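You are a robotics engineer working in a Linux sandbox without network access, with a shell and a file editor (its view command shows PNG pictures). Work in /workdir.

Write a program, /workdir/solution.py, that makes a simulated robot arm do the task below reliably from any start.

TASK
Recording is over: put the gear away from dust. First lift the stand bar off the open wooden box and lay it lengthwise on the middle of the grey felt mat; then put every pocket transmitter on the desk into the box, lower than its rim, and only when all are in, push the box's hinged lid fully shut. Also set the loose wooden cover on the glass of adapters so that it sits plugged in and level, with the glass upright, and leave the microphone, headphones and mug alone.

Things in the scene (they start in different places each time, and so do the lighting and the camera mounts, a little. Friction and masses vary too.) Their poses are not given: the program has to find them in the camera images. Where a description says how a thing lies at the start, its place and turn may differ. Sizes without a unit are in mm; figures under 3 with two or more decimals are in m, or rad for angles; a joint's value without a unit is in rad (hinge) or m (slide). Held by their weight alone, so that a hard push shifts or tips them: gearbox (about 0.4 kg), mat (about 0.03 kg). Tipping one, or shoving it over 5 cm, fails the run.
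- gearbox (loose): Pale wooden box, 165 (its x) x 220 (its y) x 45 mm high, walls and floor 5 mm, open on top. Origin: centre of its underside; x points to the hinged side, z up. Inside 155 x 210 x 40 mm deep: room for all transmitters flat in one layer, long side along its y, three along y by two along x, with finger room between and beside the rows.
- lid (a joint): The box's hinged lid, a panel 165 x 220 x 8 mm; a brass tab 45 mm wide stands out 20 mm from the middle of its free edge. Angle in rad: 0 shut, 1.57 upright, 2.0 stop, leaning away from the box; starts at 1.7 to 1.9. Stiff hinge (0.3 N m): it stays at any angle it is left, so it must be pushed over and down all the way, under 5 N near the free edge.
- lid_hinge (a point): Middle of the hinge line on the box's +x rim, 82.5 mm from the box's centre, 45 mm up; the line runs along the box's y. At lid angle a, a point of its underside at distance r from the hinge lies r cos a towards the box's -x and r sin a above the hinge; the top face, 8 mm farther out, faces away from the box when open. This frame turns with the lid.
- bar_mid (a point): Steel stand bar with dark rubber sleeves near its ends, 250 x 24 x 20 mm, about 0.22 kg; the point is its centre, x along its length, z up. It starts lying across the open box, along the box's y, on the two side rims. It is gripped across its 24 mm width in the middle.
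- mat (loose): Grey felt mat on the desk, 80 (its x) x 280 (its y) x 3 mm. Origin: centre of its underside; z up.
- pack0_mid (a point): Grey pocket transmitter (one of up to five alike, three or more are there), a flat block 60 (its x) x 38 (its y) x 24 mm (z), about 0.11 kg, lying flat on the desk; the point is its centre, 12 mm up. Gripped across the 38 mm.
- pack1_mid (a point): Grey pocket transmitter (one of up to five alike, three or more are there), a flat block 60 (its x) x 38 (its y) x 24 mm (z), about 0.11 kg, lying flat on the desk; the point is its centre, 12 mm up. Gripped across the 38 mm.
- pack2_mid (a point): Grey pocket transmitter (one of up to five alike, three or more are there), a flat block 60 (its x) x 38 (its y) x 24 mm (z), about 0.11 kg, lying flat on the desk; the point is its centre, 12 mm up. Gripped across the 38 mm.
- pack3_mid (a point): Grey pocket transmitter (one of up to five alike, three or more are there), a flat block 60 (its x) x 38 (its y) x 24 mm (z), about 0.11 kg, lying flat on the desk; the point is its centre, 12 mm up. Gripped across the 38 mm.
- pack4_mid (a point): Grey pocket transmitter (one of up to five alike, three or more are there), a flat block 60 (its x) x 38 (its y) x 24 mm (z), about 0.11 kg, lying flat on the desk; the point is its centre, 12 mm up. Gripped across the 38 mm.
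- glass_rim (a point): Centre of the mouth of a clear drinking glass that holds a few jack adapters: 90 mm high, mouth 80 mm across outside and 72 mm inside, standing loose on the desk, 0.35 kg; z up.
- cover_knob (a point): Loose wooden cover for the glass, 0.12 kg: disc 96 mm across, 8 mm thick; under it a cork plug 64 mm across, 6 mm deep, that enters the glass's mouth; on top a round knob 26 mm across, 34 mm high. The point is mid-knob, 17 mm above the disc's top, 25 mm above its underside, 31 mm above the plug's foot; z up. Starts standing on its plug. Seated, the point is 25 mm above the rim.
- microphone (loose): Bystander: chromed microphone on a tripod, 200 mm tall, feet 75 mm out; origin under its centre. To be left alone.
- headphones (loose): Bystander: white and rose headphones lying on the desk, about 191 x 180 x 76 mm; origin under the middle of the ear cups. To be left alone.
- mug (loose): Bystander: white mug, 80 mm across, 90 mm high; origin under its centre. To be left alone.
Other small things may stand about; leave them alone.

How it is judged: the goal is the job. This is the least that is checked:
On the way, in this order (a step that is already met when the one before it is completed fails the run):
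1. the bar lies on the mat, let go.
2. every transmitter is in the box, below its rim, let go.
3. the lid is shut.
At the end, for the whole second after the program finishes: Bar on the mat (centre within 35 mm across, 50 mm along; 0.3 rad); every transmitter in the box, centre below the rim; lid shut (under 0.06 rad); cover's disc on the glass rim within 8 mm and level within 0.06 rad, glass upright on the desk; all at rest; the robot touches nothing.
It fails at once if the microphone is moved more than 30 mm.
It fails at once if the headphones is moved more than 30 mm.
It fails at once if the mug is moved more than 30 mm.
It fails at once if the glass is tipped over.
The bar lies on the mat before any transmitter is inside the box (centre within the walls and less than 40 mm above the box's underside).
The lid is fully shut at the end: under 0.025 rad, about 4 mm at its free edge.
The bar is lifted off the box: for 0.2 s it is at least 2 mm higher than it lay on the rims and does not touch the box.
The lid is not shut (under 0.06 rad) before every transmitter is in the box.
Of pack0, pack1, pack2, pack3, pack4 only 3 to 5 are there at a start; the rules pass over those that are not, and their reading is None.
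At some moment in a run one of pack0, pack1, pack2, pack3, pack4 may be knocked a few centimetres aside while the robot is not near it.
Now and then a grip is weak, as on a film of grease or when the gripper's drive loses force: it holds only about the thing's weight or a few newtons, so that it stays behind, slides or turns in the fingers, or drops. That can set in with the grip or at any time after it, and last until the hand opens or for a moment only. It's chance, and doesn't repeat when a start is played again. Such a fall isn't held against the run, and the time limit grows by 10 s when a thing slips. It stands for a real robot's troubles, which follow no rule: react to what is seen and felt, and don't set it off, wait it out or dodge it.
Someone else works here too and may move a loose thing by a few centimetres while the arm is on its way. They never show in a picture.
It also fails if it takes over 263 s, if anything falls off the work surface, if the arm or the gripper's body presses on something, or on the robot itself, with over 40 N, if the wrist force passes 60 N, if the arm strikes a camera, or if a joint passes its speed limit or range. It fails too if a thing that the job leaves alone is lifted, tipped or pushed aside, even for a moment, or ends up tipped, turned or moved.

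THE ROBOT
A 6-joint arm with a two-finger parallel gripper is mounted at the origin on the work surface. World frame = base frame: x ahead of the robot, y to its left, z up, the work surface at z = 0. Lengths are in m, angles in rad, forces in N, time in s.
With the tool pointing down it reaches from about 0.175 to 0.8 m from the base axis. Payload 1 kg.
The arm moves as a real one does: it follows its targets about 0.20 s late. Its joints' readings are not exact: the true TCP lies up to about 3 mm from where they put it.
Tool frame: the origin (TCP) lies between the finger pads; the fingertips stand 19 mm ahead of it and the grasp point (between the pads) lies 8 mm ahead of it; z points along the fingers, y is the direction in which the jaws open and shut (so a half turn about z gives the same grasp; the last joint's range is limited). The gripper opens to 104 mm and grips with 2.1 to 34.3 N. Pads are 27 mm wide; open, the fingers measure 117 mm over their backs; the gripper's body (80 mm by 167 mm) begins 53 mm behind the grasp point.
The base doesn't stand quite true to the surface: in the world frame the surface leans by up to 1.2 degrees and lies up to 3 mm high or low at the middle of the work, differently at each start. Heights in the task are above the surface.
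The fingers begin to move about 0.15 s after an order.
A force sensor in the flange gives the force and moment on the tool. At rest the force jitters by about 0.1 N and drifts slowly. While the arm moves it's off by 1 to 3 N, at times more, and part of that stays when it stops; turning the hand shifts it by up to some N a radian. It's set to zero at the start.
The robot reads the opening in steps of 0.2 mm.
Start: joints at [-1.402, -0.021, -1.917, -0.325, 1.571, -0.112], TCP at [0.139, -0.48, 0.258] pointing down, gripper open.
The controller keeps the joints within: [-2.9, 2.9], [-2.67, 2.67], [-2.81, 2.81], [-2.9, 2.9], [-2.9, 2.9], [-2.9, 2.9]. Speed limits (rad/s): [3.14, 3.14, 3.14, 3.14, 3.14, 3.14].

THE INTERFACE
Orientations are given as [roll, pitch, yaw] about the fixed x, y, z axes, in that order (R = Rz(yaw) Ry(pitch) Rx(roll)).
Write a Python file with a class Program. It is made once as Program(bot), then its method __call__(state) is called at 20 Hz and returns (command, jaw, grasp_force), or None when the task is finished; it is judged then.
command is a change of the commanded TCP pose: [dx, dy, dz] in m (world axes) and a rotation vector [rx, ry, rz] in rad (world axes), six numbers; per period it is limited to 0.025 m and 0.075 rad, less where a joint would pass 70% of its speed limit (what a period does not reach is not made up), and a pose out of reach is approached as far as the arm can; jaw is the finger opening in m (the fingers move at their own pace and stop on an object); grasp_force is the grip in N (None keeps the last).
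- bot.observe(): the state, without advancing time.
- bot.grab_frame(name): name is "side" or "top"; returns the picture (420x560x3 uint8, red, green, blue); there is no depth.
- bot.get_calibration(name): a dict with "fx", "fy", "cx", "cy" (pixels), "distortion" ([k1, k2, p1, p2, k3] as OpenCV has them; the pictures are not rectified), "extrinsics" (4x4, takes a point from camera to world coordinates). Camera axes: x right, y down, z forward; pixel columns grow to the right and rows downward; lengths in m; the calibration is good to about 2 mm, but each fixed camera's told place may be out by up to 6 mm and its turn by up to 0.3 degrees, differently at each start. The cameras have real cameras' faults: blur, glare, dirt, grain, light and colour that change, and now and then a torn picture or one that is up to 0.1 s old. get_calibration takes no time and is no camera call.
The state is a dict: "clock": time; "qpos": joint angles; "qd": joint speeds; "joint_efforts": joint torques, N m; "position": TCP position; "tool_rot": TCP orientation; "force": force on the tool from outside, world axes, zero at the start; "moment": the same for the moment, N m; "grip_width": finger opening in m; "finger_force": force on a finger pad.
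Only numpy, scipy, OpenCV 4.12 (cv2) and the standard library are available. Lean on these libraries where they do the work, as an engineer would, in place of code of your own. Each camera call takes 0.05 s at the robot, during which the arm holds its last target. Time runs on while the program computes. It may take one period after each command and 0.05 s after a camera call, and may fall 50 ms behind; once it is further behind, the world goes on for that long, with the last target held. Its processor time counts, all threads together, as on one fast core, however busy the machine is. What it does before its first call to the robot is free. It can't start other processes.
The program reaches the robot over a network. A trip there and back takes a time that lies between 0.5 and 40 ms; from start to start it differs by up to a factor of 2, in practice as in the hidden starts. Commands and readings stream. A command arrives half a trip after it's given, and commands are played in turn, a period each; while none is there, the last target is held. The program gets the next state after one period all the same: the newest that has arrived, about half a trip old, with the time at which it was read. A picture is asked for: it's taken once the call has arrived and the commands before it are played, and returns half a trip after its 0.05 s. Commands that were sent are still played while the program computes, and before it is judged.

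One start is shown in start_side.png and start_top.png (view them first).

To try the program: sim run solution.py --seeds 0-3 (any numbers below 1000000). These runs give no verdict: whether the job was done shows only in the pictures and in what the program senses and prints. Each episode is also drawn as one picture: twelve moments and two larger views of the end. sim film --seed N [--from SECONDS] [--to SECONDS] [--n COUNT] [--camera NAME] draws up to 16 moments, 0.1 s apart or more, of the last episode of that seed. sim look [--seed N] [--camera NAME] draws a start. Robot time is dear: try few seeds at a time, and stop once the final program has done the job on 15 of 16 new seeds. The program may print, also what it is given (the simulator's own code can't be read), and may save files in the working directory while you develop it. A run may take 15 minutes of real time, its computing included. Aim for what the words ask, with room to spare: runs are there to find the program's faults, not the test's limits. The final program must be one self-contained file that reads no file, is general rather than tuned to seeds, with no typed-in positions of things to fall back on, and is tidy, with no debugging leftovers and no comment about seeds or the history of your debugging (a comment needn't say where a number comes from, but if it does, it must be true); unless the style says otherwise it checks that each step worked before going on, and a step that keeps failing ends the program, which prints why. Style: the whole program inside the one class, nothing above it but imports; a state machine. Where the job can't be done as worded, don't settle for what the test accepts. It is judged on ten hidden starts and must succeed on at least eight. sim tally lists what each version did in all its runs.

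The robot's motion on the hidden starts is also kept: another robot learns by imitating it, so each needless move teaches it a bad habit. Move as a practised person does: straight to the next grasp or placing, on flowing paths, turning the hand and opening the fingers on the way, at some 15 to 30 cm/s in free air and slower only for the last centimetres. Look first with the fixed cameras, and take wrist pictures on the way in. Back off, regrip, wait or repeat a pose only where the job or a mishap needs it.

View /workdir/start_side.png

View /workdir/start_top.png

```bash
cd /workdir; ls -la; sim --help; sim run --help; sim look --help; sim film --help; nproc; python3 -c "import numpy, scipy, cv2; print(numpy.__version__, scipy.__version__, cv2.__version__)"; pip list 2>/dev/null
```

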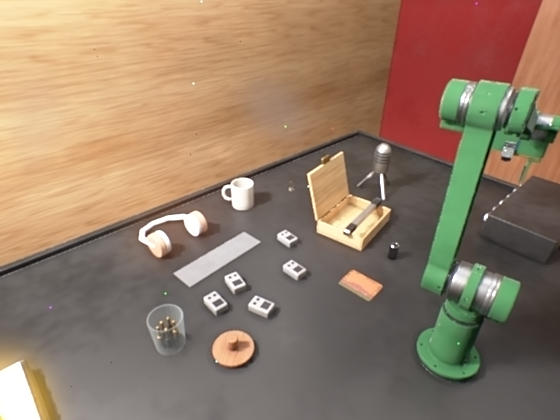

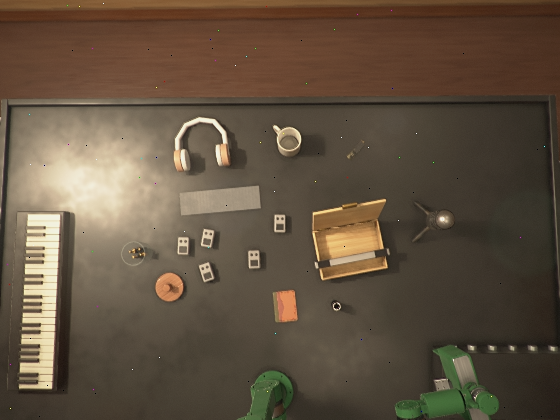

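```text
total 536
drwxr-xr-x  3 agent agent   4096 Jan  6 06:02 .
drwxr-xr-x 23 root  root    4096 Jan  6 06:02 ..
drwxr-xr-x  2 agent agent   4096 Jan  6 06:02 pics
-rw-r--r--  1 agent agent 260208 Jan  1  1970 start_side.png
-rw-r--r--  1 agent agent 272004 Jan  1  1970 start_top.png
usage: sim [-h] {run,look,film,tally} ...

positional arguments:
  {run,look,film,tally}

options:
  -h, --help            show this help message and exit
usage: sim run [-h] [--seeds SEEDS] [--film] program

positional arguments:
  program

options:
  -h, --help     show this help message and exit
  --seeds SEEDS
  --film
usage: sim look [-h] [--seed SEED] [--camera CAMERA]

options:
  -h, --help       show this help message and exit
  --seed SEED
  --camera CAMERA
usage: sim film [-h] [--seed SEED] [--from START] [--to STOP] [--n N]
                [--camera CAMERA]

options:
  -h, --help       show this help message and exit
  --seed SEED
  --from START
  --to STOP
  --n N
  --camera CAMERA
4
2.3.5 1.16.1 4.12.0
```

```bash
cd /workdir; mkdir -p data; cat > grab.py <<'E'
import numpy as np, pickle, os, time
class Program:
    def __init__(s,bot):
        s.bot=bot
    def __call__(s,st):
        b=s.bot
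        d={'st':st,'cal':{n:b.get_calibration(n) for n in('top','side')}}
        d['top']=[b.grab_frame('top') for i in range(5)]
        d['side']=[b.grab_frame('side') for i in range(5)]
        k=len(os.listdir('data'))
        pickle.dump(d,open('data/%03d.pkl'%k,'wb'))
        print(k,st,d['cal'],b.observe()['clock'])
        return None
E
time sim run grab.py --seeds 0-1; ls data pics; sim tally
```

```text
seed 0: ran (2.02 s)
  peaks (forces smoothed over 0.04 s; joint_speed as a share of its limit): {'wrist_N': 0.28, 'joint_speed': 0.0}
  printed:
    0 {'clock': 0.0, 'qpos': array([-1.39971324, -0.01917008, -1.92031708, -0.32010547,  1.57212677,
           -0.11182178]), 'qd': array([ 0.00116602, -0.0020922 ,  0.00036554, -0.01021846, -0.00219044,
           -0.00061654]), 'joint_efforts': array([ 2.76559067e-03, -8.26276766e+00,  9.15502372e+00, -1.86460103e+00,
           -8.95319207e-03,  1.73281289e-02]), 'position': array([ 0.1394483 , -0.47808569,  0.25409976]), 'tool_rot': array([-3.13912723,  0.01003275, -1.28788591]), 'force': array([0., 0., 0.]), 'moment': array([-3.52908467e-05, -4.96553488e-04,  3.00370369e-04]), 'finger_force': 0.0, 'grip_width': 0.103806} {'top': {'fx': 403.21750000000003, 'fy': 403.21750000000003, 'cx': 279.5, 'cy': 209.5, 'distortion': array([-0.,  0.,  0.,  0.,  0.]), 'extrinsics': array([[-0.00735245, -0.99640072,  0.08444847,  0.48697098],
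           [-0.99992829,  0.00812417,  0.00879832, -0.06435465],
           [-0.00945273, -0.08437772, -0.996389  ,  1.37431844],
           [ 0.        ,  0.        ,  0.        ,  1.        ]])}, 'side': {'fx': 372.50500000000005, 'fy': 372.50500000000005, 'cx': 279.5, 'cy': 209.5, 'distortion': array([-0.05,  0.06,  0.  ,  0.  ,  0.  ]), 'extrinsics': array([[-0.68897116, -0.39653965,  0.60669189, -0.14133804],
           [-0.72475814,  0.36923354, -0.58171491,  0.65568127],
           [ 0.00666204, -0.84048968, -0.5417866 ,  0.73698952],
           [ 0.        ,  0.        ,  0.        ,  1.        ]])}} 0.7167
seed 1: ran (2.0 s)
  peaks (forces smoothed over 0.04 s; joint_speed as a share of its limit): {'wrist_N': 0.01, 'joint_speed': 0.0}
  printed:
    1 {'clock': 0.0, 'qpos': array([-1.40396963, -0.02056406, -1.91655369, -0.32011993,  1.56904268,
           -0.11186705]), 'qd': array([-5.70419548e-04,  1.74479068e-04, -2.12165761e-03,  8.63291901e-05,
            2.11139800e-03,  2.52138677e-03]), 'joint_efforts': array([  0.23409943, -10.47659215,  10.19356972,  -1.88972301,
             0.06902129,   0.04048487]), 'position': array([ 0.13702395, -0.47983912,  0.25668343]), 'tool_rot': array([ 3.14041634,  0.00523743, -1.29210121]), 'force': array([0., 0., 0.]), 'moment': array([0.00575534, 0.00383667, 0.00216867]), 'finger_force': 0.0, 'grip_width': 0.103806} {'top': {'fx': 403.21750000000003, 'fy': 403.21750000000003, 'cx': 279.5, 'cy': 209.5, 'distortion': array([-0.,  0.,  0.,  0.,  0.]), 'extrinsics': array([[-2.01572561e-02, -9.96850459e-01,  7.66997245e-02,
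             4.92079532e-01],
           [-9.99795460e-01,  2.02244545e-02,  9.93953380e-05,
            -3.69543098e-02],
           [-1.65029238e-03, -7.66820328e-02, -9.97054232e-01,
             1.39450422e+00],
           [ 0.00000000e+00,  0.00000000e+00,  0.00000000e+00,
             1.00000000e+00]])}, 'side': {'fx': 372.50500000000005, 'fy': 372.50500000000005, 'cx': 279.5, 'cy': 209.5, 'distortion': array([-0.05,  0.06,  0.  ,  0.  ,  0.  ]), 'extrinsics': array([[-0.70694194, -0.38619724,  0.59252408, -0.12966297],
           [-0.70724512,  0.39324908, -0.58750276,  0.67898641],
           [-0.0061176 , -0.83439011, -0.55114038,  0.75175814],
           [ 0.        ,  0.        ,  0.        ,  1.        ]])}} 0.6917
2 run
data:
000.pkl
001.pkl

pics:
version 1, grab.py: 2 runs, on seeds 0-1; peak wrist force 0 N, highest fall 0 mm, largest shift of a thing to be left alone 0 mm
The program as it stands hasn't run.

real	0m18.940s
user	0m0.069s
sys	0m0.024s
```

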